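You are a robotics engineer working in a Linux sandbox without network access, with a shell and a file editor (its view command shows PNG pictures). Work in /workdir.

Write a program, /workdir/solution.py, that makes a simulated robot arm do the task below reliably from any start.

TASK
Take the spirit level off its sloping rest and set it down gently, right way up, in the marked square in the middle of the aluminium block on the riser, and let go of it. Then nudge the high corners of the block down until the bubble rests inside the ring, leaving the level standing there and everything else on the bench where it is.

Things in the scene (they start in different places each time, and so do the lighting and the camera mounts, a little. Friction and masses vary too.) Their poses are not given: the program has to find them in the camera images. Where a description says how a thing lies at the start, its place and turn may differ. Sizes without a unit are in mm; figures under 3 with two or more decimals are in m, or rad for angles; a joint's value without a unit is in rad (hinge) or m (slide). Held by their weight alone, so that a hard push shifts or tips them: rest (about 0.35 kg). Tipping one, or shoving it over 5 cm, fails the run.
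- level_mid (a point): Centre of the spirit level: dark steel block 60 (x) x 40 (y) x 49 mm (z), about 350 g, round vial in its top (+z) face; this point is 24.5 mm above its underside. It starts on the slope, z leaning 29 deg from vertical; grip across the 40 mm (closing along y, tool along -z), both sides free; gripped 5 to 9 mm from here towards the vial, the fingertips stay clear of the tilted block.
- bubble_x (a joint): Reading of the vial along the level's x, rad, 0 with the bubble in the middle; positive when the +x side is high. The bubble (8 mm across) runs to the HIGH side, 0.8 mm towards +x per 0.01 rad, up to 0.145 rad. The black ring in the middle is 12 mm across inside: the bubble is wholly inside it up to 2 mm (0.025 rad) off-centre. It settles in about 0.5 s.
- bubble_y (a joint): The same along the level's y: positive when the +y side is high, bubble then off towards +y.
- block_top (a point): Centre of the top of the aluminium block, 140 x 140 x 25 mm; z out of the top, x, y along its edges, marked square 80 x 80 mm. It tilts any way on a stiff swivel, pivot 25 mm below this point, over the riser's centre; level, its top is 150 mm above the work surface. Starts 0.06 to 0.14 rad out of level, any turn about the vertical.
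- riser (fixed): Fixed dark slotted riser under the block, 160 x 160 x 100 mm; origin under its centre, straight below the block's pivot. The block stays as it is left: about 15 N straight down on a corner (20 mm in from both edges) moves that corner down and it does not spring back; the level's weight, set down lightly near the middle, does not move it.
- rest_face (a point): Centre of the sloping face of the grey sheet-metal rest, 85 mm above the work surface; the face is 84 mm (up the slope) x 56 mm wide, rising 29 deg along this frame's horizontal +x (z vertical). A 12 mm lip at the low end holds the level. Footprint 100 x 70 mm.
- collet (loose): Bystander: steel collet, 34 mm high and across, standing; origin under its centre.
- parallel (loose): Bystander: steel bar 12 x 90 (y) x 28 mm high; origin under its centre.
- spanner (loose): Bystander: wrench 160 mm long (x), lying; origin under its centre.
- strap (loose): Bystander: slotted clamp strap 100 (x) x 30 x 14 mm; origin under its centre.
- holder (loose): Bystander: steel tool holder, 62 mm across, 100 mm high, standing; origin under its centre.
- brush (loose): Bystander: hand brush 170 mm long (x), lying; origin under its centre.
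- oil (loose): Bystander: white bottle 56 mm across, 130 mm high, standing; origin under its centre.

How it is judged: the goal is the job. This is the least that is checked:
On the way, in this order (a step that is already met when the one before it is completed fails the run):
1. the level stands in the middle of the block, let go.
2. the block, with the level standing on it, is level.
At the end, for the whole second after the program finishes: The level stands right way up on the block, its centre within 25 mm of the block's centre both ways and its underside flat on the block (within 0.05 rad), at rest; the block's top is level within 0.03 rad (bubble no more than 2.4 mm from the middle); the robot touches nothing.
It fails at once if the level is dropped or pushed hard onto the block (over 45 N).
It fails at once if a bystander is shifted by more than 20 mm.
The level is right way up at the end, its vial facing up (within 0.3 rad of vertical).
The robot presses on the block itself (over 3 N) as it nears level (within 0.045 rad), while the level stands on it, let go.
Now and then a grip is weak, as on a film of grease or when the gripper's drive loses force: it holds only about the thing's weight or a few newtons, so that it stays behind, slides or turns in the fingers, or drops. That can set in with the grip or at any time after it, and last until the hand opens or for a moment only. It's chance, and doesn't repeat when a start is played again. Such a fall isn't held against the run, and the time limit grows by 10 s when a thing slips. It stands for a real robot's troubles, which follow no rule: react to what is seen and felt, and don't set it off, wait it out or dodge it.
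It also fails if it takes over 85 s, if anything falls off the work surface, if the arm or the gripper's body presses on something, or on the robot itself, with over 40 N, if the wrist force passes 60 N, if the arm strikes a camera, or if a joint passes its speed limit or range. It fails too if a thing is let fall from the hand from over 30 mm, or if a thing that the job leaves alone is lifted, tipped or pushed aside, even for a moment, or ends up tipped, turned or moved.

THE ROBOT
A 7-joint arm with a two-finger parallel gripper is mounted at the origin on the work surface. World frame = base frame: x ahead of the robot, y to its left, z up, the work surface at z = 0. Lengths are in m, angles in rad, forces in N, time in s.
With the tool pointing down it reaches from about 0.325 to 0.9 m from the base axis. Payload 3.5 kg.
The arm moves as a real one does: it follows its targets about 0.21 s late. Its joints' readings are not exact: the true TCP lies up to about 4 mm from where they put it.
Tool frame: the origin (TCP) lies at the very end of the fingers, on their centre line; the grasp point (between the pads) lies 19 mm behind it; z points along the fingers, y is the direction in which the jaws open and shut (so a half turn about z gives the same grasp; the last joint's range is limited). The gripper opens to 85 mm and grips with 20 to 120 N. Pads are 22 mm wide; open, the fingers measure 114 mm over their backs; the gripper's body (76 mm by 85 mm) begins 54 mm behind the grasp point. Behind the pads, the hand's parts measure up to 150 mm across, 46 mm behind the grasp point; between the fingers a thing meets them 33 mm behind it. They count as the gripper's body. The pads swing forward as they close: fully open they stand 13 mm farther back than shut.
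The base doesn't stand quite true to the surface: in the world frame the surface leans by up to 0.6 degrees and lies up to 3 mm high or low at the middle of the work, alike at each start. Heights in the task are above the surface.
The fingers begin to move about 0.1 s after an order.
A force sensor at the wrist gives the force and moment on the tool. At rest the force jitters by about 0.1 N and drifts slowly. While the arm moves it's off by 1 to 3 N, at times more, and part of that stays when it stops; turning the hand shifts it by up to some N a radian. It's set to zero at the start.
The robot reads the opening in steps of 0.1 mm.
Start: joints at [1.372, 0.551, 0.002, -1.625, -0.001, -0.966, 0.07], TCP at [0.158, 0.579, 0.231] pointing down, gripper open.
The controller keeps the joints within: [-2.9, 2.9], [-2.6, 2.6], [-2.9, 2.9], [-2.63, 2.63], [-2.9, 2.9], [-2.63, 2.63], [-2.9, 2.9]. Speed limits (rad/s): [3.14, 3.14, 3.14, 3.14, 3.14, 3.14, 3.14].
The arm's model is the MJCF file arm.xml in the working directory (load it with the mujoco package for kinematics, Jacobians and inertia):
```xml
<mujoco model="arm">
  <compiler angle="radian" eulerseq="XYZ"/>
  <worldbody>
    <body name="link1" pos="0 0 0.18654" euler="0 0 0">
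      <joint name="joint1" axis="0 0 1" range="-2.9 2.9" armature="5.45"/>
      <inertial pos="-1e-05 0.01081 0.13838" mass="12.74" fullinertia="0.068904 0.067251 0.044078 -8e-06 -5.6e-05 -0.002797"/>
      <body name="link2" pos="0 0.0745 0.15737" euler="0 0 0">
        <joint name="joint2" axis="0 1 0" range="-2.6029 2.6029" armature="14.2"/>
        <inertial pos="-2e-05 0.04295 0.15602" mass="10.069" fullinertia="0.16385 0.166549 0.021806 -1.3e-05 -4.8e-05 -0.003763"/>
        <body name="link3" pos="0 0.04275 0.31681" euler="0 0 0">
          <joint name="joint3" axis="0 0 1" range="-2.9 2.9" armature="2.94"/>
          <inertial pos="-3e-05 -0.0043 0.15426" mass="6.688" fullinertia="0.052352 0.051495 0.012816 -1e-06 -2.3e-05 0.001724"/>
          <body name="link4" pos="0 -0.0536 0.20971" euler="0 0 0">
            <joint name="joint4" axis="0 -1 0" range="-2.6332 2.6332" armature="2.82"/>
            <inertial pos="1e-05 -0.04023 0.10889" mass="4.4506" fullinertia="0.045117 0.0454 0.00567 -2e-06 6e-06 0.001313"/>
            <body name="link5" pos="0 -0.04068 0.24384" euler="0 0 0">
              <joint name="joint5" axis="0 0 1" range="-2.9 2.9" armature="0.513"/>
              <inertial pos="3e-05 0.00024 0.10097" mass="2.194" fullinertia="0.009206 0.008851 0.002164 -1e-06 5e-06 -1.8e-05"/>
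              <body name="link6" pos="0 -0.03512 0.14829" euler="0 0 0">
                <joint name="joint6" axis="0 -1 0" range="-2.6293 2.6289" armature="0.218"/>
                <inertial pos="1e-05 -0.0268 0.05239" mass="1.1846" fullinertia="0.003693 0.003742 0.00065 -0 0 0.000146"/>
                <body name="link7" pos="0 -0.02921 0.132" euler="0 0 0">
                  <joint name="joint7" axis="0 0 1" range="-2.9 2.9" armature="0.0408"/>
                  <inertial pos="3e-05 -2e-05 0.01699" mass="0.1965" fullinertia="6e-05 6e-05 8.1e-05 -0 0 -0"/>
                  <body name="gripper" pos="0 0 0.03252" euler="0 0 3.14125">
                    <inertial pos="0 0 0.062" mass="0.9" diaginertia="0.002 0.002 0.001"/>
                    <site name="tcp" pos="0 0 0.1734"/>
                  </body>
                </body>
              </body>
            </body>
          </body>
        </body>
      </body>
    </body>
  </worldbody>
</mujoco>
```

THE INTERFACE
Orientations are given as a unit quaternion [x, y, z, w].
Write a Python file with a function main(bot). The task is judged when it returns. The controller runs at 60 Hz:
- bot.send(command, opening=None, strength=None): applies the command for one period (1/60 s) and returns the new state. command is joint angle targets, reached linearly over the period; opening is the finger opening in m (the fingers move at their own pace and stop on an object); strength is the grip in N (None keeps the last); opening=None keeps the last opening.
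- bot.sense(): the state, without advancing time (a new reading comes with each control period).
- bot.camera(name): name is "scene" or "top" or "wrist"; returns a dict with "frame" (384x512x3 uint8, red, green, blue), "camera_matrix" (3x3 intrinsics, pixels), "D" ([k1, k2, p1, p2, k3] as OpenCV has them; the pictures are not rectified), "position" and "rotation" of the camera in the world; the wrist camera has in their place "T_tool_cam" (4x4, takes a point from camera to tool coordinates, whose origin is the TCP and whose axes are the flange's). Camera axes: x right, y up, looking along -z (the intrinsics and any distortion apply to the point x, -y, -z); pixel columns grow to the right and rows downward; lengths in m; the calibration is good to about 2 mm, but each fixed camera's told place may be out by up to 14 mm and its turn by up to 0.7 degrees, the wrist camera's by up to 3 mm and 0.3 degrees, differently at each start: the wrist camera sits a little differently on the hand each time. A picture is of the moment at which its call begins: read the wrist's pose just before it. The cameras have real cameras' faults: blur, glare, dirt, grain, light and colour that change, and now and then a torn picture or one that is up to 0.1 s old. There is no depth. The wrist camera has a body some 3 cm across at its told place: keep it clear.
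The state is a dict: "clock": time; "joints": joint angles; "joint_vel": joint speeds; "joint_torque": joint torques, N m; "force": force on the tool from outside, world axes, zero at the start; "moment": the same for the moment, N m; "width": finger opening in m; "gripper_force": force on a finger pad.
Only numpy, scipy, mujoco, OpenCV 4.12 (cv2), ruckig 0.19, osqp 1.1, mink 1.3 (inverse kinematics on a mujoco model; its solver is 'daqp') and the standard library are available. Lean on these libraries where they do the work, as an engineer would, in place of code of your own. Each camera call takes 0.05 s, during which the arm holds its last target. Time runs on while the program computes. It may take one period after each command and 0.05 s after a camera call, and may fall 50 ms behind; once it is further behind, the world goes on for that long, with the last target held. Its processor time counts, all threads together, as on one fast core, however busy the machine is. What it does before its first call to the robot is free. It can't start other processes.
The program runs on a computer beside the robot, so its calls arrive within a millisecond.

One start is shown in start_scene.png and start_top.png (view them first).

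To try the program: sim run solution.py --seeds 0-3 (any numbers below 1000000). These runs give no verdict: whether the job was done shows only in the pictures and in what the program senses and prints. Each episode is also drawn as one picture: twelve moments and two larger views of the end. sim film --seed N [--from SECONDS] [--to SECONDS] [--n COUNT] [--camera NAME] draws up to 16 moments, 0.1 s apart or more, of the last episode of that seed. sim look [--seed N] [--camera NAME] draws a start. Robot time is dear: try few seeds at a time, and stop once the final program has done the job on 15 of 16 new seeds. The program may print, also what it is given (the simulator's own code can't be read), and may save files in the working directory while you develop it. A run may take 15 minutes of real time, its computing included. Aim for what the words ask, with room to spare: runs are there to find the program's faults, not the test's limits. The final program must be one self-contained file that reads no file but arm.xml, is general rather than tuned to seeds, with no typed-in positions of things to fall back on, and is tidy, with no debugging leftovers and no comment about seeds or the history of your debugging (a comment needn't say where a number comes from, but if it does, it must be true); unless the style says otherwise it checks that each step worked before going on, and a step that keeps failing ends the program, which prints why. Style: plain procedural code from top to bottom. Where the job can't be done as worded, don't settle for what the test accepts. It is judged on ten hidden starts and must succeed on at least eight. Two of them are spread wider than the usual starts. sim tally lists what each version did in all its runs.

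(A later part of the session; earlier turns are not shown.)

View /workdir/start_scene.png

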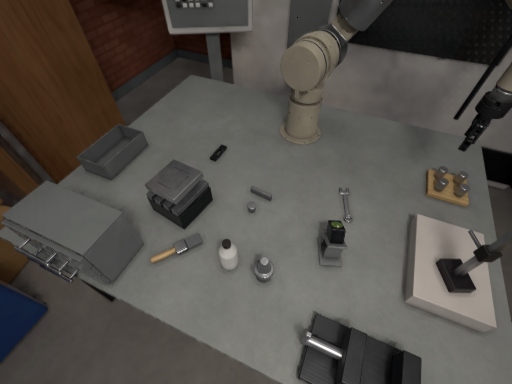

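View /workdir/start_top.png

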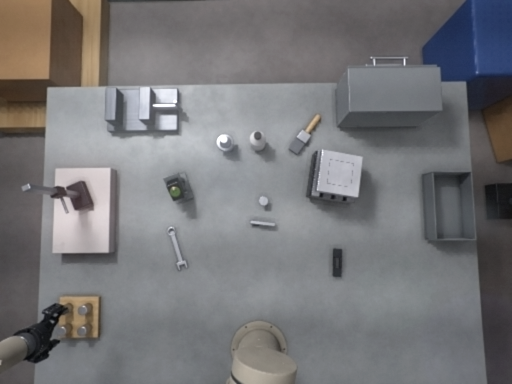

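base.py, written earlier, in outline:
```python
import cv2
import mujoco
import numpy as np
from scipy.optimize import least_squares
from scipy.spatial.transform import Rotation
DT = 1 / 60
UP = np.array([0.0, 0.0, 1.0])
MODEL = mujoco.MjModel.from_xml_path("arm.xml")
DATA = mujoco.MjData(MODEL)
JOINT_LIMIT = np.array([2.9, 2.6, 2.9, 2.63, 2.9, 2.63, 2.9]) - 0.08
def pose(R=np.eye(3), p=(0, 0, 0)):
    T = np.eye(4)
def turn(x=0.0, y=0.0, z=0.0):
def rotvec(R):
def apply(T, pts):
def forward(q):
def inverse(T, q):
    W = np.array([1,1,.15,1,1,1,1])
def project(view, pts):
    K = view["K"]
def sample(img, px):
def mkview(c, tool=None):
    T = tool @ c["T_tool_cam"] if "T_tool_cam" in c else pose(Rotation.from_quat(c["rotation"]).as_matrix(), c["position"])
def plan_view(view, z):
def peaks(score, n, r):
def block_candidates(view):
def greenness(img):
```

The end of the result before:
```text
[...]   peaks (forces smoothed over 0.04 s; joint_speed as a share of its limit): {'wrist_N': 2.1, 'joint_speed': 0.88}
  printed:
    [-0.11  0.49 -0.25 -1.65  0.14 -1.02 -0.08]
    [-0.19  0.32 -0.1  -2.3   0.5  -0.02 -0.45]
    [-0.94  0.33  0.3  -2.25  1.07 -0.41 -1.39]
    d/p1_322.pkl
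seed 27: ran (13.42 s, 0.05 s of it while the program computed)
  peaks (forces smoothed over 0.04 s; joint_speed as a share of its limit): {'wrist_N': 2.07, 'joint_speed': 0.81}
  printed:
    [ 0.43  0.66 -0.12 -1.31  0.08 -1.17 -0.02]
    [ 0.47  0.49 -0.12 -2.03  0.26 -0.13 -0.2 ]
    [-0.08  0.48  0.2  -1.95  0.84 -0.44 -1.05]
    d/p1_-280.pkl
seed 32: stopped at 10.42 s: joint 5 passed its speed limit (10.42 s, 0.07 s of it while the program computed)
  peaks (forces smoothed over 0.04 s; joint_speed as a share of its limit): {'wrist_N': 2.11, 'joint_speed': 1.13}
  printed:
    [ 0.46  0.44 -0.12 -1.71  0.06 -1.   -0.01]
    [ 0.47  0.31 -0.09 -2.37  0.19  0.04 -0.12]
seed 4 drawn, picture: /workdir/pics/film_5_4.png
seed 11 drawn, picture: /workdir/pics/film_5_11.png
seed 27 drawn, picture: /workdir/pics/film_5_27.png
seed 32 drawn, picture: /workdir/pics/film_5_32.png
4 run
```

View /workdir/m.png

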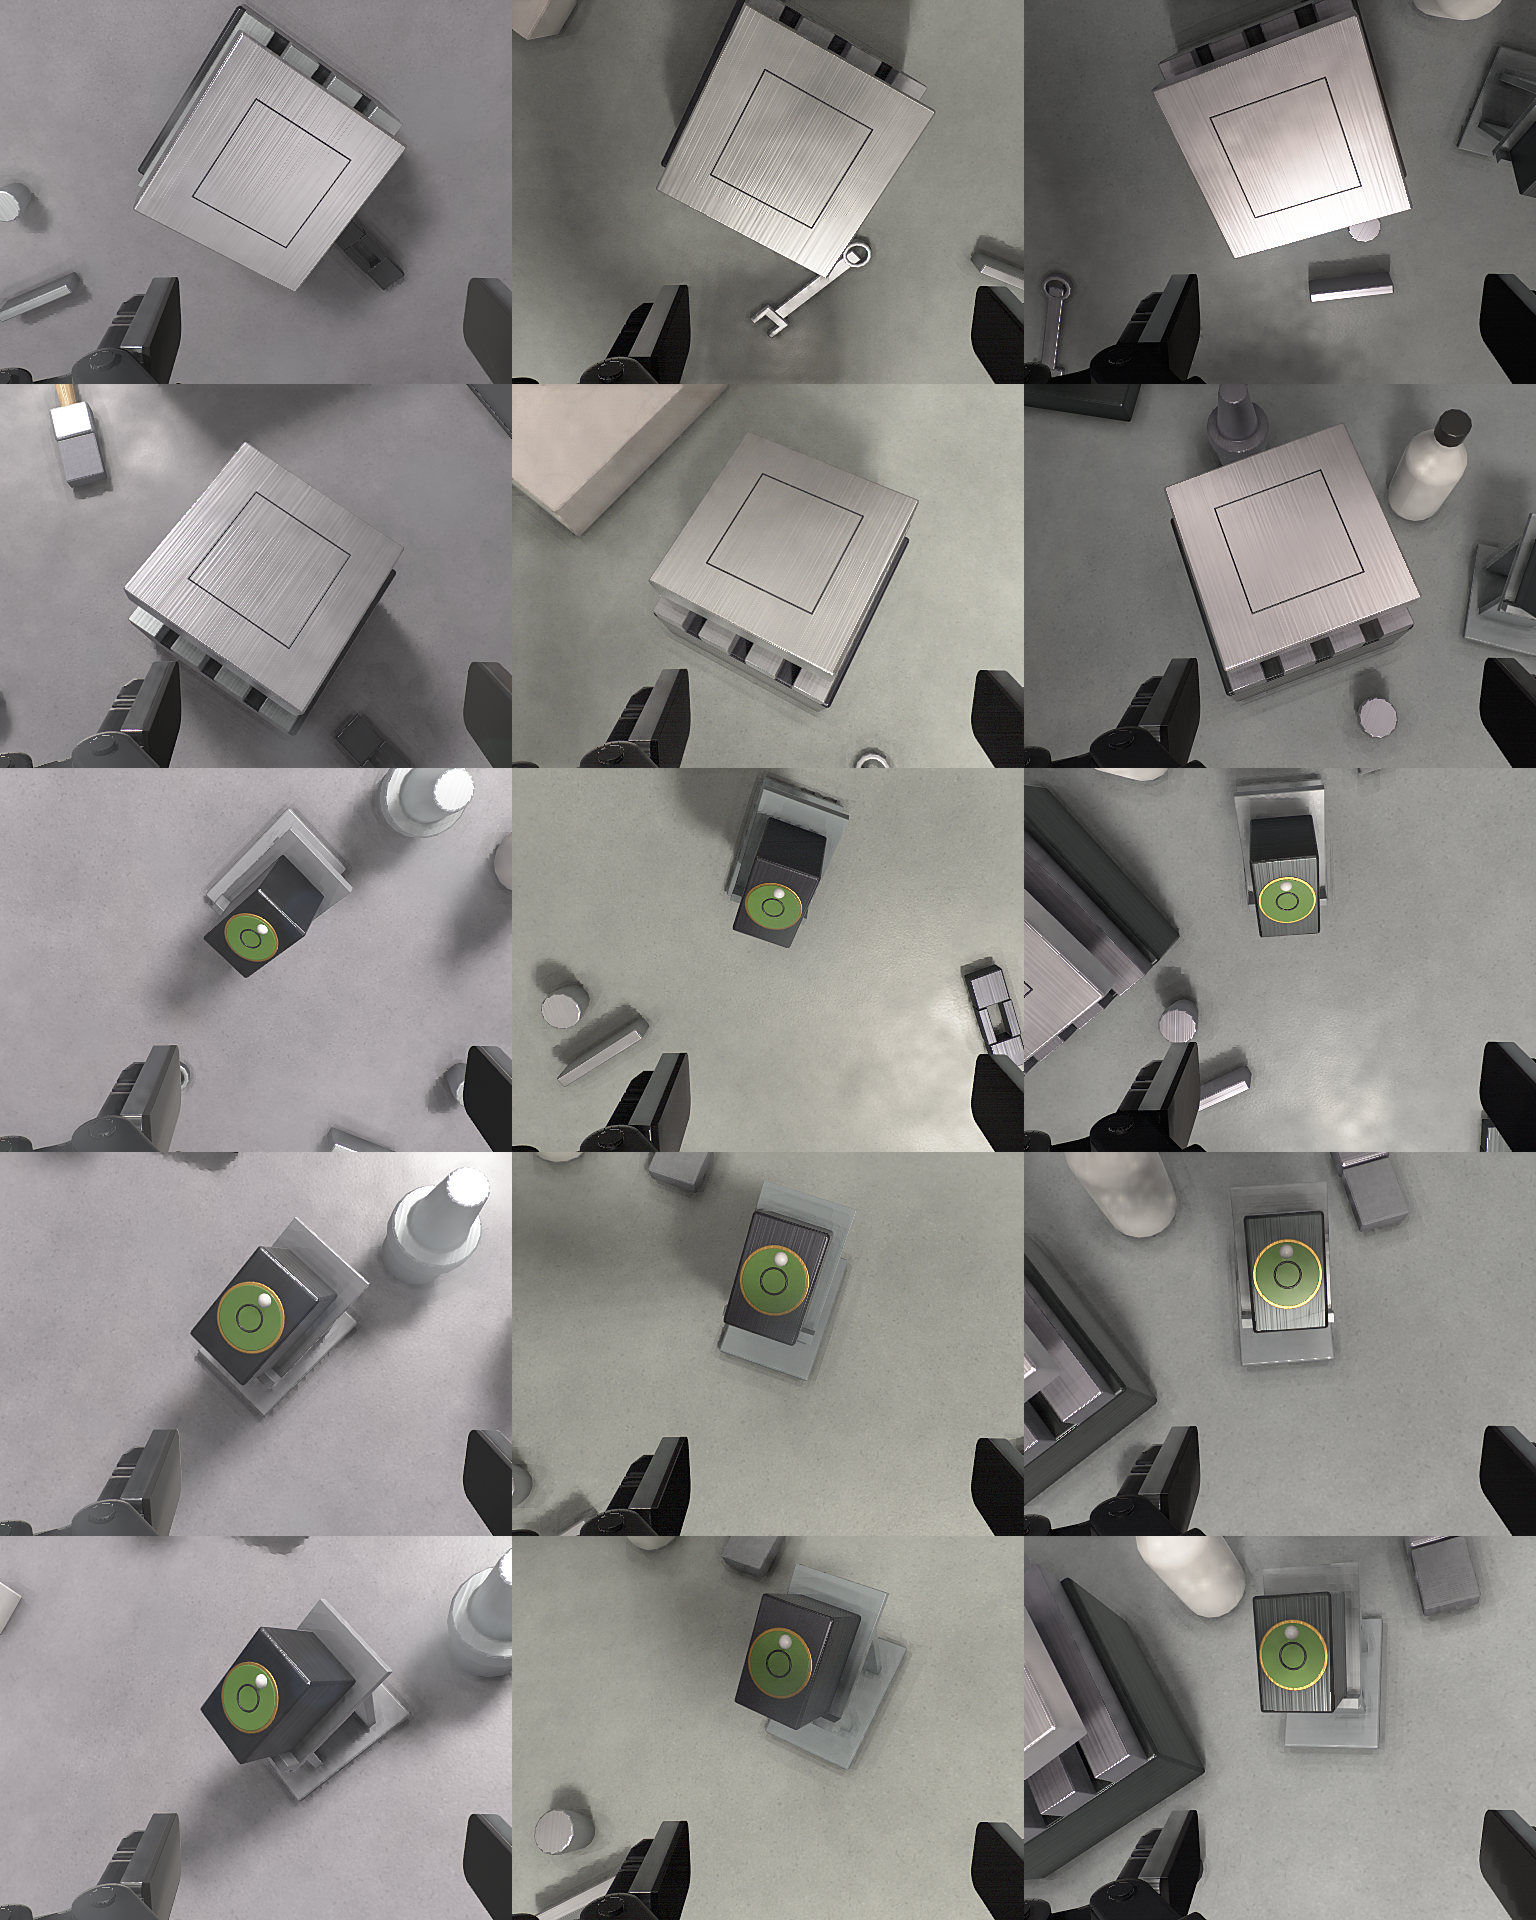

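```bash
cd /workdir; cat > t2.py <<'E'
from base import *
import pickle,glob
O=[pickle.load(open(f,'rb')) for f in sorted(glob.glob('d/p1_*'))]
R=[]
for o in O:
    r=[]
    for v in o['L']:
        g=cv2.GaussianBlur(greenness(v['rgb']),(0,0),15); i,j=np.unravel_index(g.argmax(),g.shape)
        r.append(cv2.resize(v['rgb'][i-75:i+75,j-75:j+75,::-1],None,fx=4,fy=4,interpolation=cv2.INTER_CUBIC))
    R.append(np.hstack(r))
cv2.imwrite('m.png',np.vstack(R))
np.set_printoptions(precision=2,suppress=True,linewidth=200)
for q,s in O[0]['log'][::8]:
    print(round(s['clock'],2),(forward(q)[:3,3]-forward(s['joints'])[:3,3])*1e3,(q-s['joints'])*1e3,s['force'],s['moment'])
E
python t2.py
```

View /workdir/m.png

```text
0.22 [-0.03 -0.04 -0.02] [ 0.03  0.01  0.01 -0.05 -0.01 -0.04  0.  ] [-0.26  0.08  0.01] [ 0.01 -0.01  0.  ]
0.35 [ 0.07 -0.1   7.16] [ -0.21  -7.73   0.17   7.83  -0.19 -15.74   0.12] [-0.2  -0.2  -0.21] [ 0.    0.01 -0.02]
0.48 [ 0.26  0.73 27.46] [ -0.65 -28.54   0.86  31.43  -0.62 -57.11   0.56] [-1.02 -0.34 -0.23] [0.01 0.02 0.01]
0.62 [ 0.27  0.31 36.74] [ -1.27 -35.42   1.63  45.74  -1.04 -79.21   0.86] [-0.63  0.53 -0.7 ] [ 0.    0.03 -0.01]
0.75 [ 0.22 -0.96 23.21] [ -1.41 -20.48   1.48  31.56  -1.15 -54.89   0.7 ] [0.37 0.71 0.91] [0.01 0.02 0.01]
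0.88 [ 0.16 -1.5   5.97] [ -1.08  -4.23   0.97   9.82  -1.07 -20.05   0.42] [-0.24  0.56  0.72] [0.   0.01 0.  ]
1.02 [ 0.79 -1.39  2.03] [-1.43 -2.77 -0.09  0.96 -0.46 -5.2   1.11] [-0.27  0.35  0.07] [0.01 0.02 0.01]
1.15 [ 1.93 -4.    1.62] [-3.6  -7.27 -1.32 -7.88  0.62  1.52  3.44] [-0.16  0.17 -0.65] [-0.    0.02  0.01]
1.28 [ 3.8  -9.15  0.75] [ -7.62 -13.15  -3.43 -20.29   2.64   7.35   7.19] [-0.3   1.07  0.3 ] [ 0.03  0.02 -0.  ]
1.42 [  6.31 -15.15   0.79] [-13.33 -20.84  -5.84 -32.85   5.19  11.93  11.86] [-1.38  0.55 -0.17] [0.03 0.02 0.01]
1.55 [  8.67 -22.15   0.75] [-20.37 -29.66  -6.83 -47.     6.24  16.12  16.68] [ 0.24  0.37 -0.62] [ 0.04  0.02 -0.  ]
1.68 [ 11.54 -29.93   0.76] [-29.18 -38.77  -8.65 -60.87   7.56  19.76  21.01] [0.61 1.27 0.18] [0.03 0.   0.  ]
1.82 [ 14.47 -37.99   0.76] [-39.95 -47.51 -10.6  -73.12   8.79  22.23  23.8 ] [-0.4   1.33 -0.51] [ 0.03  0.03 -0.02]
1.95 [ 17.4  -46.2    0.71] [-53.27 -55.15 -12.76 -82.65   9.73  22.84  24.24] [1.1  1.36 1.  ] [ 0.03 -0.   -0.01]
2.08 [ 20.11 -54.02   0.59] [-69.55 -60.71 -14.83 -88.02  10.02  21.13  21.35] [-0.24  1.21  0.85] [ 0.05  0.01 -0.01]
2.22 [ 22.53 -61.23   0.42] [-89.3  -63.32 -16.96 -88.33   9.51  16.98  14.34] [-1.59 -0.68 -0.35] [0.03 0.01 0.01]
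2.35 [ 24.59 -67.54   0.27] [-112.63  -62.03  -19.19  -82.82    8.22   10.77    2.49] [ 0.1 -0.1  0. ] [ 0.02  0.   -0.02]
2.48 [ 26.21 -72.82   0.11] [-139.08  -55.5   -21.5   -71.03    6.33    3.18  -14.53] [ 0.59  0.32 -0.75] [ 0.03 -0.02  0.01]
2.62 [ 27.42 -76.95  -0.01] [-166.71  -42.71  -23.76  -52.97    4.09   -4.66  -34.2 ] [ 1.43 -1.4   0.12] [ 0.01 -0.02  0.  ]
2.75 [ 27.85 -80.29  -0.02] [-192.07  -23.62  -25.58  -29.43    2.18  -13.21  -53.95] [ 0.73 -1.21  0.66] [ 0.   -0.01  0.01]
2.88 [ 28.32 -81.9    0.03] [-210.61    0.19  -26.04   -2.16    1.28  -18.27  -69.01] [-2.21  0.4  -0.02] [-0.01 -0.01  0.01]
3.02 [ 28.58 -82.21   0.24] [-218.31   25.49  -24.78   26.84    1.96  -22.52  -75.16] [ 0.37 -0.15 -0.19] [-0.01 -0.02 -0.  ]
3.15 [ 28.88 -81.14   0.16] [-213.86   49.34  -21.48   54.77    3.72  -26.15  -70.79] [-0.63  0.1  -0.52] [-0.02  0.    0.  ]
3.28 [ 28.1  -78.99   0.14] [-198.87   66.43  -17.24   77.75    6.09  -30.74  -57.46] [-1.31  0.2  -0.86] [-0.02 -0.03 -0.01]
3.42 [ 26.94 -75.32   0.14] [-177.09   76.87  -12.76   95.4     8.19  -35.8   -39.26] [-0.02  0.3  -0.87] [-0.03 -0.03  0.02]
3.55 [ 25.31 -70.2    0.13] [-152.43   81.14   -8.68  106.82    9.51  -40.6   -20.42] [-1.68 -0.85 -0.09] [-0.03 -0.01 -0.01]
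3.68 [ 23.29 -63.9    0.18] [-127.88   80.34   -5.46  111.95    9.91  -44.15   -4.13] [-1.17 -0.76  0.44] [-0.01 -0.03 -0.02]
3.82 [ 20.95 -56.53   0.24] [-104.77   75.73   -3.1   111.06    9.6   -45.64    8.39] [ 0.75 -1.05 -0.06] [-0.04 -0.03 -0.01]
3.95 [ 18.32 -48.53   0.36] [-84.07  68.28  -1.46 104.79   8.69 -44.8   16.21] [-1.14 -0.46 -0.74] [-0.05 -0.05 -0.  ]
4.08 [ 15.53 -40.18   0.46] [-65.71  58.88  -0.45  93.91   7.43 -41.45  19.47] [-1.86  0.2   0.66] [-0.03 -0.05  0.01]
4.22 [ 12.62 -31.79   0.58] [-49.56  48.21   0.06  79.49   5.99 -36.07  19.3 ] [-1.38 -0.18 -0.37] [-0.05 -0.04 -0.  ]
4.35 [  9.74 -23.61   0.62] [-35.49  37.05   0.33  62.78   4.52 -29.26  16.64] [-1.48  1.32  0.75] [-0.03 -0.03 -0.01]
4.48 [  7.15 -16.04   0.55] [-23.45  26.13   0.52  45.25   3.21 -21.26  12.5 ] [-1.2  -0.37 -0.51] [-0.05 -0.03 -0.  ]
4.62 [ 4.36 -9.72  0.36] [-14.17  15.92   0.6   27.95   1.87 -13.25   8.08] [-0.54  0.4  -0.19] [-0.04 -0.07 -0.  ]
4.75 [ 2.28 -4.84  0.19] [-7.16  7.99  0.6  14.2   0.92 -6.71  4.16] [-0.79 -0.66 -1.02] [-0.05 -0.02 -0.  ]
4.88 [ 0.95 -1.8  -0.01] [-2.89  3.15  0.56  5.47  0.36 -2.57  1.48] [-0.86  0.01  0.55] [-0.05 -0.03 -0.01]
5.02 [ 0.46 -0.65 -0.17] [-1.26  1.36  0.6   2.02  0.07 -0.78  0.42] [-0.85 -0.05  0.53] [-0.04 -0.02  0.  ]
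5.15 [ 0.29 -0.19 -0.26] [-0.61  0.79  0.58  0.77  0.02 -0.2   0.11] [-0.99 -0.18  0.35] [-0.02 -0.02  0.  ]
5.28 [ 0.1  -0.18 -0.11] [-0.38  0.36  0.2   0.37 -0.   -0.04 -0.01] [-1.02  0.22  0.51] [-0.04 -0.02 -0.01]
5.42 [ 0.04 -0.07 -0.05] [-0.16  0.16  0.12  0.15 -0.04 -0.03 -0.02] [-0.86 -0.07  0.24] [-0.03 -0.02 -0.01]
5.6 [-2.93  1.66 -0.86] [  4.4  -17.24  -2.13 -30.25  -0.43  32.9   -0.12] [-0.89  0.1   0.46] [-0.04 -0.03  0.01]
5.73 [-17.34  10.18  -2.24] [  26.43  -93.92  -13.01 -159.22   -3.31  171.95    1.13] [-0.43 -0.55  0.01] [-0.06 -0.07 -0.  ]
5.87 [-35.48  19.41  -5.1 ] [  54.73 -176.21  -24.67 -306.07  -14.59  346.9    12.38] [ 0.27 -1.21 -0.01] [-0.03 -0.08 -0.01]
6.0 [-44.5   25.16  -9.63] [  76.01 -194.48  -29.61 -372.47  -42.46  452.02   47.23] [-0.06  0.29  0.57] [ 0.03  0.06 -0.01]
6.13 [-38.14  23.03 -10.91] [  84.51 -136.04  -36.78 -327.93 -116.46  430.26  127.85] [-1.47 -1.16  0.37] [ 0.14  0.23 -0.01]
6.27 [-18.89  15.9   -7.46] [  83.16  -49.24  -57.03 -197.47 -186.11  282.37  194.03] [-1.92 -0.86  0.67] [ 0.23  0.41 -0.02]
6.4 [-2.72  8.08 -3.61] [ 36.7   -6.04 -27.2  -68.21 -85.38 109.42  89.82] [-2.66  0.61 -0.45] [ 0.26  0.49 -0.04]
6.53 [ 0.05  2.89 -2.62] [ 11.36   3.5   -8.4  -20.38 -28.14  35.74  29.17] [-1.51  0.47 -0.51] [ 0.25  0.4  -0.01]
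6.67 [-0.48  1.29 -2.39] [ 3.91  3.91 -2.75 -7.32 -8.93 11.38  8.57] [-0.99 -0.28 -0.19] [0.22 0.41 0.01]
6.8 [-0.44  0.73 -1.35] [ 1.84  1.96 -1.09 -3.05 -2.91  3.8   2.38] [-0.77 -0.13 -0.43] [ 0.22  0.42 -0.01]
6.98 [-0.13  0.41 -0.38] [ 1.02  0.36 -0.39 -0.99 -0.97  0.9   0.68] [-1.1   0.17  0.  ] [ 0.23  0.42 -0.01]
7.12 [ 1.19  2.47 -0.26] [ 11.06   1.47  -3.97   0.59 -10.66  -2.78  12.22] [-1.28 -0.07  0.13] [ 0.21  0.41 -0.03]
7.25 [ 5.02  9.49 -0.62] [ 39.94   5.16 -11.68   5.27 -35.39 -15.75  42.14] [-1.01 -0.5   0.27] [0.22 0.41 0.  ]
7.38 [12.01 20.59 -0.61] [ 72.8    9.31 -11.07  15.79 -49.08 -37.88  63.7 ] [-1.04 -0.46  0.48] [ 0.17  0.43 -0.05]
7.52 [19.11 34.17 -1.4 ] [ 95.92  14.87   3.59  33.99 -26.73 -71.37  49.86] [-1.3  -0.28  0.59] [ 0.18  0.41 -0.03]
7.65 [27.11 48.85 -2.08] [ 108.65   26.86   23.74   62.63   21.23 -106.8     6.66] [-0.57 -0.97 -0.48] [ 0.15  0.4  -0.02]
7.78 [33.42 62.11 -3.02] [ 110.24   46.41   37.38   97.49   68.64 -136.43  -42.66] [-1.91 -2.21  0.73] [ 0.15  0.39 -0.05]
7.92 [37.88 72.54 -3.79] [ 101.06   69.22   43.81  133.32   94.37 -158.26  -79.79] [-0.52 -0.86  0.17] [ 0.1   0.36 -0.04]
8.05 [40.07 78.86 -4.25] [  84.71   89.58   44.99  164.97   99.23 -173.24  -99.77] [-0.13  0.45  0.27] [ 0.07  0.32 -0.02]
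8.18 [39.98 80.09 -4.07] [  66.29  103.31   42.69  188.3    89.34 -181.45 -103.94] [0.85 0.32 0.41] [ 0.05  0.28 -0.02]
8.32 [37.65 76.19 -3.28] [  49.32  108.47   38.4   199.8    72.58 -181.45  -96.39] [ 0.24 -1.5  -0.87] [0.05 0.21 0.01]
8.45 [33.34 67.51 -1.87] [  35.09  104.3    32.74  196.92   54.62 -171.54  -81.96] [ 0.59 -0.52 -0.09] [ 0.05  0.17 -0.  ]
8.58 [27.5  55.3   0.02] [  23.78   91.02   26.35  178.26   38.61 -150.79  -64.39] [-1.04 -0.45 -0.82] [0.06 0.11 0.01]
8.72 [20.64 40.99  2.06] [  14.98   70.06   19.46  144.46   25.69 -120.01  -46.31] [-0.84 -0.37  0.08] [0.05 0.06 0.02]
8.85 [13.49 26.32  3.97] [  8.16  44.42  12.52 100.15  15.87 -82.94 -29.63] [ 0.8   0.42 -0.54] [0.06 0.03 0.02]
8.98 [ 7.15 13.42  5.45] [  3.1   19.25   6.42  54.82   8.86 -46.25 -15.78] [-0.94  0.66 -0.44] [ 0.04 -0.02 -0.01]
9.12 [3.06 4.66 5.95] [  0.17   1.82   2.14  21.52   4.07 -18.75  -6.25] [-1.17  0.92 -0.4 ] [0.04 0.   0.  ]
9.25 [1.1  1.8  2.61] [-0.23 -0.44  1.14  7.19  1.83 -6.07 -2.09] [-0.62  0.04  0.04] [0.01 0.01 0.01]
9.38 [0.57 0.82 1.2 ] [-0.2  -0.49  0.65  2.81  0.75 -1.97 -0.71] [-0.53 -0.36 -0.02] [-0.02  0.02  0.01]
9.52 [0.3  0.3  0.43] [-0.17 -0.08  0.22  1.21  0.42 -0.71 -0.25] [-0.25 -0.6   0.38] [-0.    0.02 -0.01]
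9.65 [0.18 0.08 0.11] [-0.23  0.1   0.15  0.57  0.2  -0.26 -0.13] [-0.4  -0.58  0.35] [-0.    0.01 -0.  ]
9.83 [-3.87 -1.42 -5.67] [  5.66 -22.48  -4.03 -59.14   2.61  71.84  -2.99] [-0.88 -0.35  0.6 ] [-0.02  0.04 -0.  ]
9.97 [-21.63  -7.54 -24.86] [  27.39  -90.16  -18.65 -259.05   17.26  323.86  -16.6 ] [ 1.28 -0.04  0.78] [ 0.02 -0.05 -0.  ]
10.1 [-34.21 -12.9  -38.56] [  34.43  -95.44  -18.44 -370.1    61.21  516.51  -56.77] [0.68 0.44 0.27] [-0.    0.04  0.01]
10.23 [-26.39 -13.25 -30.28] [   0.31  -43.32   17.3  -271.73  108.38  423.19 -106.27] [-1.25  0.39  0.5 ] [-0.11  0.28 -0.01]
10.37 [ -7.51  -6.63 -10.18] [  -6.85  -10.73   16.4  -102.94   52.43  177.78  -54.05] [-1.19 -1.39 -1.67] [-0.17  0.45 -0.02]
10.5 [-1.5  -3.15 -3.77] [ -3.4   -0.34   5.51 -31.04  17.06  57.75 -17.91] [-0.86 -0.13 -1.04] [-0.15  0.41 -0.01]
10.63 [-1.22 -1.53 -2.8 ] [ -1.66   2.03   2.12 -10.68   5.39  18.22  -5.31] [-0.4   0.    0.02] [-0.13  0.4  -0.  ]
10.77 [-1.08 -0.96 -2.03] [-0.82  1.91  0.72 -4.37  1.74  5.77 -1.52] [-0.69  0.46 -0.05] [-0.12  0.38  0.  ]
10.95 [-0.51 -0.4  -0.89] [-1.55  0.55  1.28 -1.47  1.38  1.13 -1.78] [-0.7  0.3  0. ] [-0.12  0.37 -0.  ]
11.08 [ 1.48 -3.75 -1.24] [-104.6   -20.69   84.     -1.66   89.19  -21.13 -130.93] [-0.5   0.74  0.37] [-0.09  0.37  0.01]
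11.22 [  6.73 -12.24  -1.09] [-280.38  -27.7   189.21   20.82  298.67 -103.94 -413.61] [-0.72  1.61  0.83] [-0.09  0.37  0.04]
11.35 [ 10.59 -12.1    0.66] [-262.14   13.38  131.3    49.11  290.05 -168.83 -419.39] [-0.61  0.64  0.38] [-0.16  0.35  0.04]
11.48 [ 6.56 -2.56  2.3 ] [-132.28   21.16   55.83   35.03  142.11 -115.88 -219.89] [-0.03 -0.06 -0.79] [-0.29  0.3  -0.01]
11.62 [1.45 4.17 3.03] [-38.69   5.93  19.05  12.23  47.61 -43.8  -75.22] [-0.71 -1.05 -0.12] [-0.35  0.28 -0.  ]
11.75 [0.18 3.43 1.84] [ -9.12   0.9    6.06   4.35  14.54 -15.15 -22.51] [-0.53 -0.13 -0.23] [-0.36  0.3   0.  ]
11.88 [0.26 0.89 0.52] [-3.24  0.66  1.88  1.79  4.42 -5.01 -6.34] [-0.53 -0.11  0.05] [-0.35  0.28 -0.  ]
12.02 [ 0.28 -0.36 -0.03] [-2.26  0.68  0.62  0.79  1.49 -1.84 -1.71] [-0.51  0.12 -0.07] [-0.33  0.28  0.01]
```

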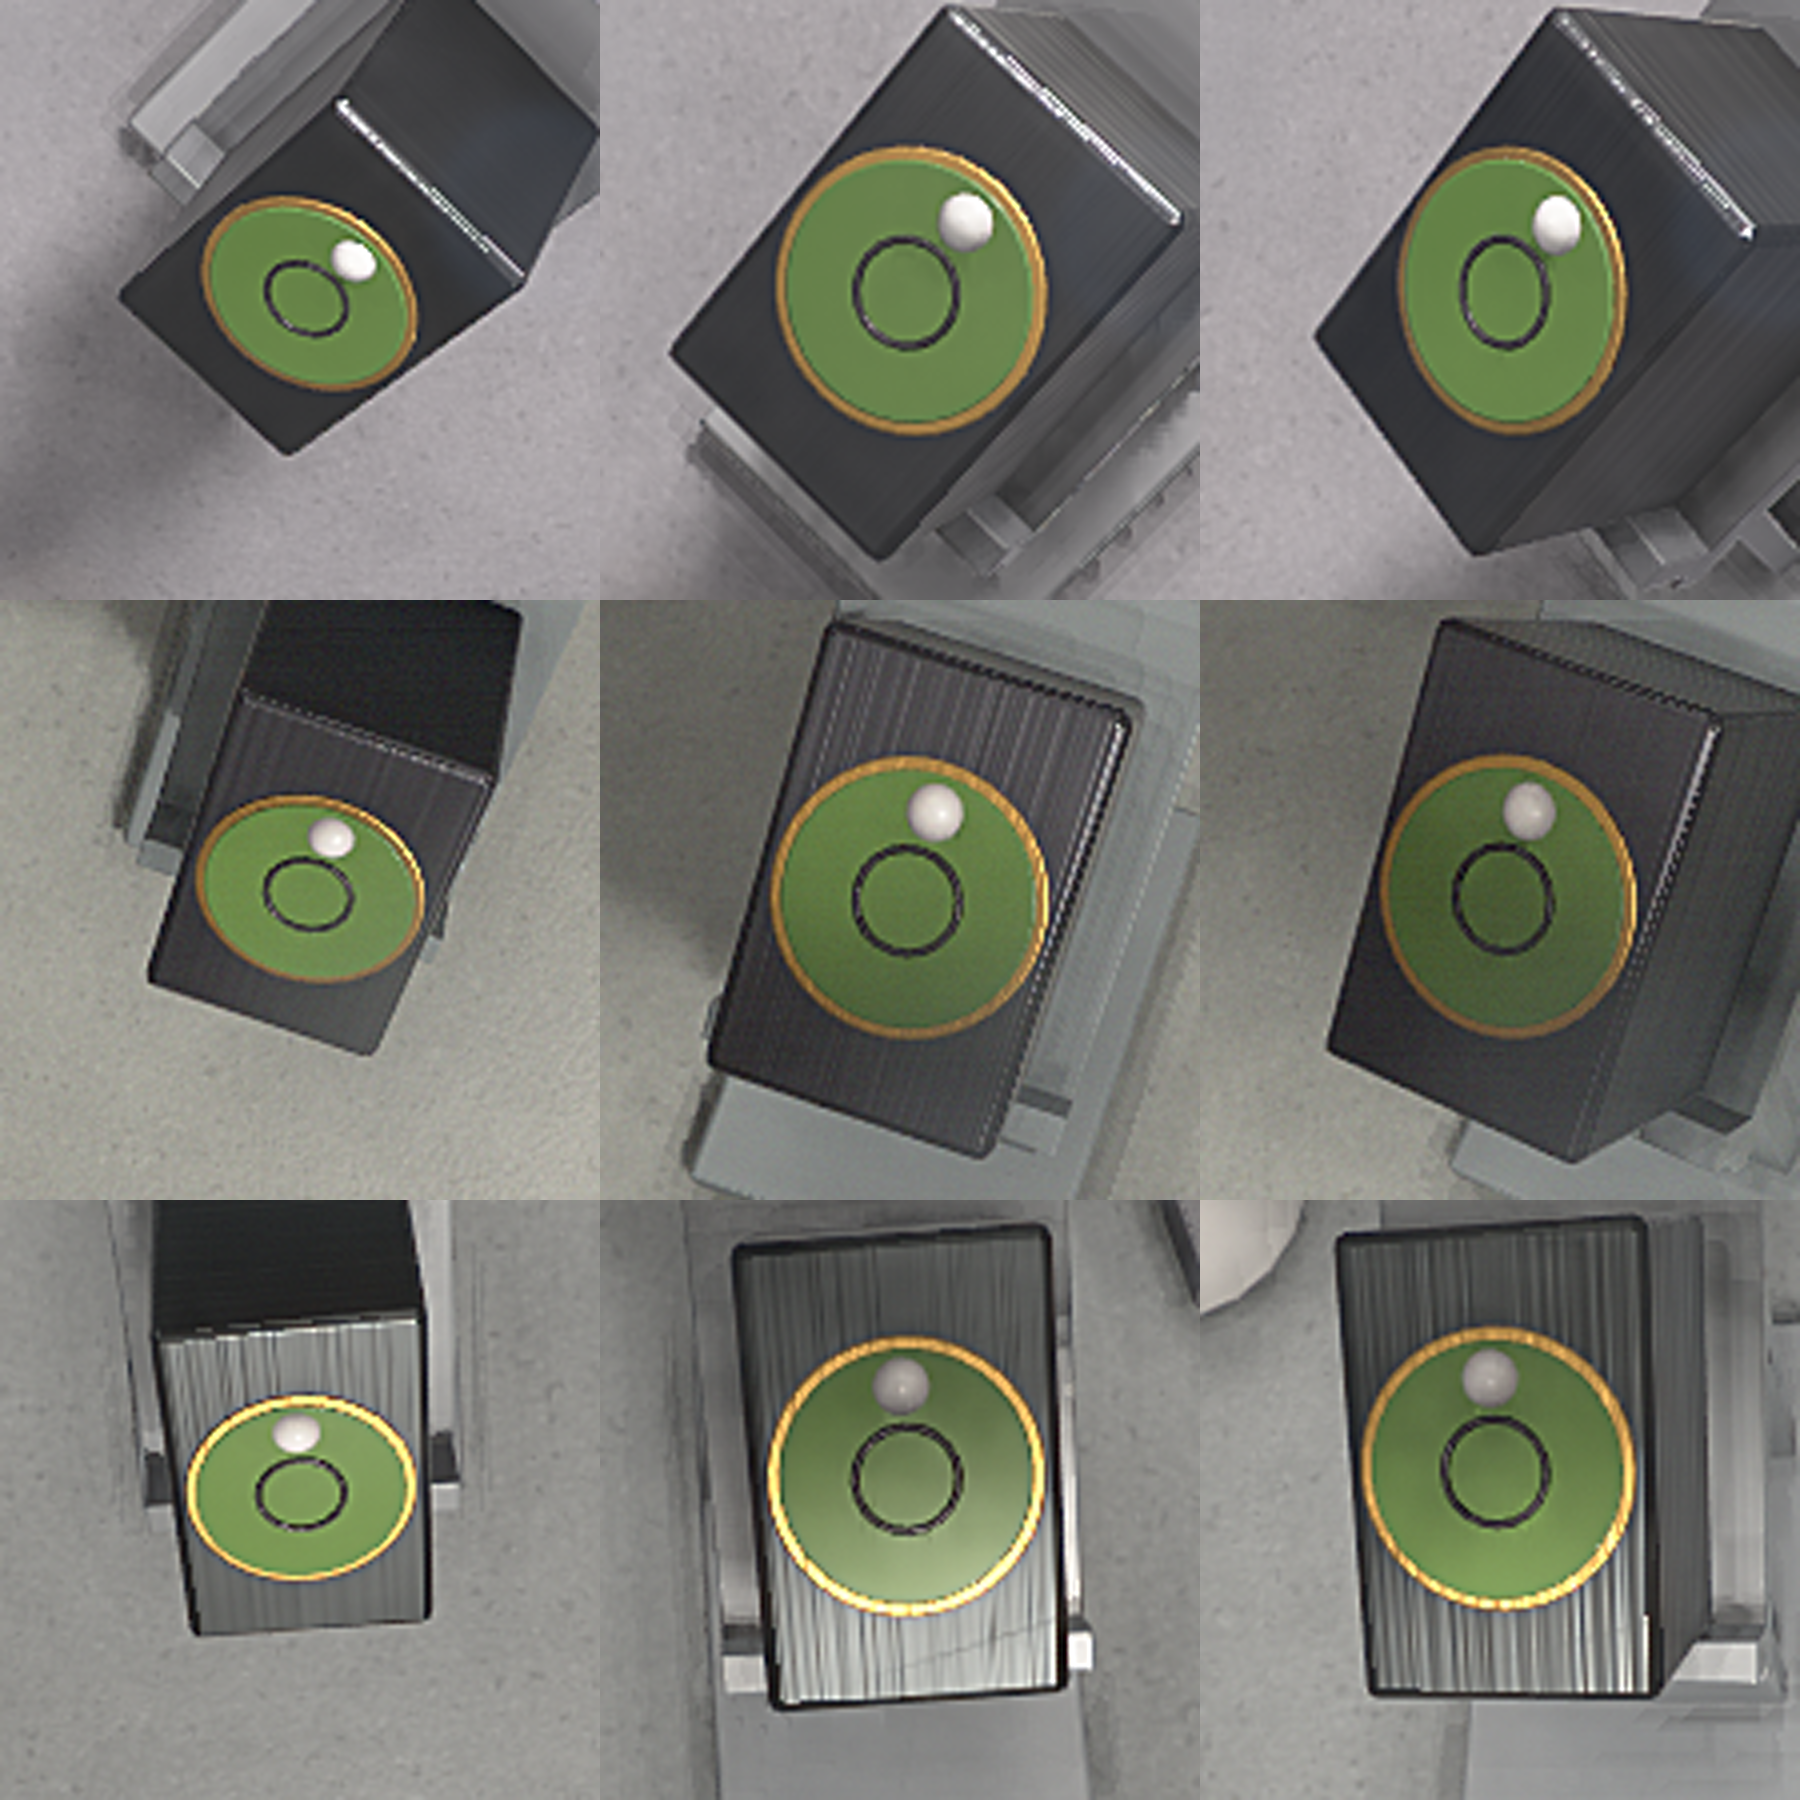

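```bash
cd /workdir; cat > vis.py <<'E'

STEP, DARK_LINE, COLOUR_RIM = range(3)
LEVEL_HALF = np.array([0.030, 0.020, 0.0245])
VIAL_RADIUS = 0.0183
RING_RADIUS = 0.0066

def line_marks(a, b, kind, face1=UP, face2=UP):
    """Marks along a straight edge. A mark is: point, tangent, the two faces' normals, kind."""
    a, b = np.array(a), np.array(b)
    return [np.r_[a + s * (b - a), unit(b - a), face1, face2, kind] for s in np.linspace(0.1, 0.9, 14)]

def circle_marks(radius, z, kind, count):
    return [np.r_[radius * np.cos(a), radius * np.sin(a), z, -np.sin(a), np.cos(a), 0, UP, UP, kind]
            for a in np.linspace(0, 2 * np.pi, count, endpoint=False)]

def unit(v):
    return v / np.linalg.norm(v, axis=-1, keepdims=True)

def block_marks(a=0.04,b=0.0695):
    marks = []
    for k in range(4):
        R = turn(z=k * np.pi / 2)
        marks += line_marks(R @ [a, -a, 0], R @ [a, a, 0], DARK_LINE)
        marks += line_marks(R @ [b, -b, 0], R @ [b, b, 0], STEP)
    return np.array(marks)

def level_marks(half=LEVEL_HALF,vr=VIAL_RADIUS,vz=.0245,rr=RING_RADIUS,rz=.025):
    marks = circle_marks(vr, vz, COLOUR_RIM, 32) + circle_marks(rr, rz, DARK_LINE, 16)
    for along, u, v in (np.roll(np.eye(3), k, axis=0) for k in range(3)):
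        for face1, face2 in ((u, v), (u, -v), (-u, v), (-u, -v)):
            mid = face1 + face2
            marks += line_marks((mid - along) * half, (mid + along) * half, STEP, face1, face2)
    return np.array(marks)

def layers(rgb):
    r, g, b = cv2.split(rgb.astype(np.float32))
    return cv2.GaussianBlur(cv2.merge([np.log((r + g + b) / 3 + 25), ((r + g) / 2 - b) / 80]), (0, 0), 0.8)

def match_marks(view, T, marks, reach):
    """Seek each visible mark across its edge, up to `reach` pixels from where pose T puts it."""
    sight = unit(apply(np.linalg.inv(T), view["T"][:3, 3]) - marks[:, :3])
    facing = np.maximum((sight * marks[:, 6:9]).sum(1), (sight * marks[:, 9:12]).sum(1)) > 0.1
    px = project(view, apply(T, marks[:, :3]))
    keep = facing & (px > 4).all(1) & (px < np.array(view["rgb"].shape[1::-1]) - 5).all(1)
    marks, px = marks[keep], px[keep]
    if len(marks) == 0:
        return marks, px, px, np.zeros(0)
    along = unit(project(view, apply(T, marks[:, :3] + 1e-4 * marks[:, 3:6])) - px)
    across = along[:, ::-1] * [-1, 1]
    steps = np.arange(-reach - 3, reach + 4)
    grid = px[:, None] + steps[:, None] * across[:, None]
    profile = np.mean([sample(view["layers"], grid + s * along[:, None]) for s in (-2, -1, 0, 1, 2)], 0)
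    grey, colour = profile[..., 0], profile[..., 1]
    response = np.choose(marks[:, 12:].astype(int), [
        np.abs(grey[:, 3:-1] - grey[:, 1:-3]),
        (grey[:, 4:] + grey[:, :-4]) / 2 - grey[:, 2:-2],
        colour[:, 1:-3] - colour[:, 3:-1]])
    left, mid, right = response[:, :-2], response[:, 1:-1], response[:, 2:]
    strength = np.maximum(mid, 0) ** 2 / (mid ** 2 + 0.08 ** 2) * (mid >= left) * (mid >= right)
    best = (np.sqrt(np.abs(mid)) * strength * np.exp(-0.5 * (steps[3:-3] / reach) ** 2)).argmax(1)
    pick = np.arange(len(marks)), best
    bend = np.maximum(2 * mid[pick] - left[pick] - right[pick], 1e-6)
    shift = best - reach + np.clip(0.5 * (right[pick] - left[pick]) / bend, -0.5, 0.5)
    return marks, px + shift[:, None] * across, across, strength[pick]

def misfit(view, T, match):
    marks, found, across, _ = match
    return ((project(view, apply(T, marks[:, :3])) - found) * across).sum(1)

def support(view, T, marks, tolerance=1.5):
    match = match_marks(view, T, marks, int(2 * tolerance))
    return (match[3] * np.exp(-0.5 * (misfit(view, T, match) / tolerance) ** 2)).sum() / max(len(match[3]), 40)

def fit_pose(view, guess, marks, reaches=(12, 8, 5, 3, 3), slack=(0.02, 0.15)):
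    def moved(x):
        return pose(turn(*x[3:]) @ guess[:3, :3], guess[:3, 3] + x[:3])
    x, spread = np.zeros(6), np.repeat(slack, 3)
    for reach in reaches:
        match = match_marks(view, moved(x), marks, reach)
        x = least_squares(lambda x: np.r_[misfit(view, moved(x), match) * match[3], x / spread],
                          x, loss="cauchy", f_scale=reach / 4, x_scale=spread, max_nfev=8).x
    return moved(x), support(view, moved(x), marks)

def find_vial(view):
    green = cv2.GaussianBlur(greenness(view["rgb"]), (0, 0), 1.5)
    mask = (green > max(12, 0.4 * green.max())).astype(np.uint8)
    outlines = cv2.findContours(mask, cv2.RETR_EXTERNAL, cv2.CHAIN_APPROX_NONE)[0]
    outline = max(outlines, key=cv2.contourArea, default=None)
    if outline is None or cv2.contourArea(outline) < 350:
        return None
    rays = cv2.undistortPoints(outline.astype(np.float32), view["K"], view["D"])[:, 0]
    centre, size, _ = cv2.fitEllipse(rays*1000)
    return apply(view["T"], np.r_[centre, 1000] * 0.034 / max(size))

def level_in(view, marks):
    vial = find_vial(view)
    if vial is None: return None,0
    leans = [np.eye(3)] + [R for a in np.radians([29, 60, 90]) for R in (turn(y=-a), turn(x=a))]
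    turns = [turn(z=yaw) @ R for R in leans for yaw in np.radians(np.arange(0, 360, 10))]
    guesses = [pose(R, vial - LEVEL_HALF[2] * R[:, 2]) for R in turns]
    guesses.sort(key=lambda T: -support(view, T, marks, 3))
    return max((fit_pose(view, T, marks) for T in guesses[:5]), key=lambda fit: fit[1])
E
cat > t3.py <<'E'
exec(open('base.py').read()+open('vis.py').read())
import pickle,glob,time
np.set_printoptions(precision=4,suppress=True,linewidth=200)
O=[pickle.load(open(f,'rb')) for f in sorted(glob.glob('d/p1_*'))]
BM,LM=block_marks(),level_marks(); FB=[];FL=[]
for o in O:
    for v in o['B']:
        v['layers']=layers(v['rgb']);t=time.time()
        G=[pose(turn(z=o['b'][1]),o['b'][0]+[x,y,0]) for x in np.arange(-.03,.031,.006) for y in np.arange(-.03,.031,.006)]
        G.sort(key=lambda T:-support(v,T,BM,4))
        T,s=max((fit_pose(v,g,BM) for g in G[:4]),key=lambda f:f[1]); FB.append((v,T))
        print('B',T[:3,3],T[:3,2],round(s,2),o['b'][0],time.time()-t)
    for v in o['L']:
        v['layers']=layers(v['rgb']);t=time.time()
        T,s=level_in(v,LM); FL.append((v,T))
        print('L',T[:3,3],T[:3,2],np.degrees(np.arccos(T[2,2])).round(1),T[:3,1],round(s,2),find_vial(v)-apply(T,[0,0,.0245]),round(time.time()-t,2))
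def calib(F,mk,p):
    for it in range(3):
        m0=mk(p); M=[]
        for v,T in F:
            m=match_marks(v,T,m0,3); idx=[np.where((m0==r).all(1))[0][0] for r in m[0]]; M.append((idx,m))
        def mv(T,x): return pose(turn(*x[3:])@T[:3,:3],T[:3,3]+x[:3])
        def f(x):
            mm=mk(x[:len(p)]);X=x[len(p):].reshape(-1,6)
            return np.concatenate([misfit(v,mv(T,y),(mm[i],)+m[1:])*m[3] for (v,T),(i,m),y in zip(F,M,X)])
        r=least_squares(f,np.r_[p,np.zeros(6*len(F))],loss='cauchy',f_scale=.7,x_scale='jac',max_nfev=30);p=r.x[:len(p)]
        F=[(v,mv(T,y)) for (v,T),y in zip(F,r.x[len(p):].reshape(-1,6))]
        print(p*1e3,np.median(abs(r.fun)))
    for v,T in F: print(T[:3,3],T[:3,2],np.degrees(np.arccos(T[2,2])).round(1),T[2,1].round(3))
calib(FB,lambda p:block_marks(.04,p[0]),np.array([.0695]))
calib(FL,lambda p:level_marks(np.array([.0296,p[0],p[1]]),*p[2:]),np.array([.02,.0245,.0183,.0245,.0066,.025]))
E
python t3.py
```

```text
B [ 0.4781 -0.2807  0.1446] [-0.0654 -0.0948  0.9933] 0.87 [ 0.491 -0.281  0.15 ] 0.15053176879882812
B [ 0.4787 -0.2814  0.1476] [-0.049  -0.1233  0.9912] 0.86 [ 0.491 -0.281  0.15 ] 0.13108444213867188
L [0.6434 0.2171 0.0973] [-0.4455  0.2072  0.871 ] 29.4 [0.4322 0.9017 0.0066] 0.92 [-0.0047 -0.0008 -0.0176] 0.24
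L [0.6467 0.2175 0.0982] [-0.4513  0.2026  0.8691] 29.7 [0.4292 0.9031 0.0124] 0.8 [ 0.0036  0.0014 -0.0129] 0.26
L [0.6459 0.219  0.0981] [-0.4347  0.2282  0.8712] 29.4 [ 0.4325  0.9014 -0.0204] 0.78 [ 0.0018  0.0042 -0.0105] 0.24
B [0.4251 0.3199 0.148 ] [0.0209 0.0771 0.9968] 0.88 [0.413 0.322 0.15 ] 0.13388609886169434
B [0.4266 0.3216 0.1463] [0.0148 0.0944 0.9954] 0.81 [0.413 0.322 0.15 ] 0.12582063674926758
L [ 0.5435 -0.186   0.0962] [-0.3822  0.2899  0.8774] 28.7 [-0.6112 -0.7914 -0.0048] 0.88 [-0.0039  0.0017 -0.0189] 0.24
L [ 0.5448 -0.1887  0.1004] [-0.3664  0.3312  0.8695] 29.6 [ 0.6247  0.7802 -0.0339] 0.9 [ 0.0105 -0.0034 -0.0309] 0.25
L [ 0.5462 -0.1838  0.0927] [-0.3175  0.2226  0.9217] 22.8 [0.9346 0.2381 0.2644] 0.47 [ 0.0136  0.0055 -0.0313] 0.28
B [0.6209 0.0944 0.1436] [-0.0854  0.0442  0.9954] 0.89 [0.614 0.094 0.15 ] 0.1394045352935791
B [0.6233 0.0948 0.1471] [-0.0537  0.0165  0.9984] 0.9 [0.614 0.094 0.15 ] 0.1336214542388916
L [ 0.6394 -0.1165  0.095 ] [-0.4858  0.0452  0.8729] 29.2 [0.1055 0.9944 0.0072] 0.94 [-0.0045  0.0015 -0.0238] 0.22
L [ 0.6433 -0.1212  0.1011] [-0.5291  0.1925  0.8264] 34.3 [ 0.1764  0.9776 -0.1148] 0.79 [ 0.0099 -0.0021 -0.0296] 0.26
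L [ 0.6429 -0.116   0.0965] [-0.4657  0.0571  0.8831] 28.0 [ 0.1153  0.9933 -0.0034] 0.85 [ 0.0119  0.0068 -0.0301] 0.25
[68.7717] 0.23638799855088055
[68.7768] 0.2024826312711434
[68.7763] 0.20171520700778106
[ 0.4786 -0.2809  0.1461] [-0.0589 -0.0955  0.9937] 6.4 0.059
[ 0.478  -0.2809  0.15  ] [-0.051  -0.1306  0.9901] 8.1 0.094
[0.4256 0.3204 0.1503] [0.0159 0.0803 0.9966] 4.7 -0.076
[0.4256 0.321  0.1492] [0.0241 0.1019 0.9945] 6.0 -0.097
[0.6215 0.0947 0.1459] [-0.0843  0.0469  0.9953] 5.5 -0.082
[0.6224 0.0947 0.1492] [-0.0566  0.02    0.9982] 3.4 -0.045
[19.8557 24.4775 18.016  25.2013  6.564  25.7407] 0.2552577725590349
[19.8774 24.4795 17.9114 25.3976  6.5337 25.9393] 0.2439593685301747
[19.9172 24.6024 17.9149 25.5454  6.537  26.0962] 0.23742537136921094
[0.6438 0.2171 0.0985] [-0.4364  0.2075  0.8755] 28.9 0.004
[0.6462 0.2173 0.1008] [-0.4525  0.1892  0.8715] 29.4 0.024
[0.6456 0.2181 0.1001] [-0.4371  0.2082  0.875 ] 29.0 0.0
[ 0.544  -0.1862  0.0983] [-0.3683  0.2798  0.8866] 27.6 -0.004
[ 0.5437 -0.1885  0.1029] [-0.3579  0.3278  0.8743] 29.0 -0.034
[ 0.5443 -0.1849  0.0959] [-0.3041  0.2259  0.9255] 22.3 0.246
[ 0.6398 -0.1165  0.0966] [-0.4735  0.0435  0.8797] 28.4 0.008
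[ 0.6434 -0.1176  0.1013] [-0.5366  0.0392  0.8429] 32.6 0.016
[ 0.6413 -0.117   0.1009] [-0.471   0.0379  0.8813] 28.2 0.018
```

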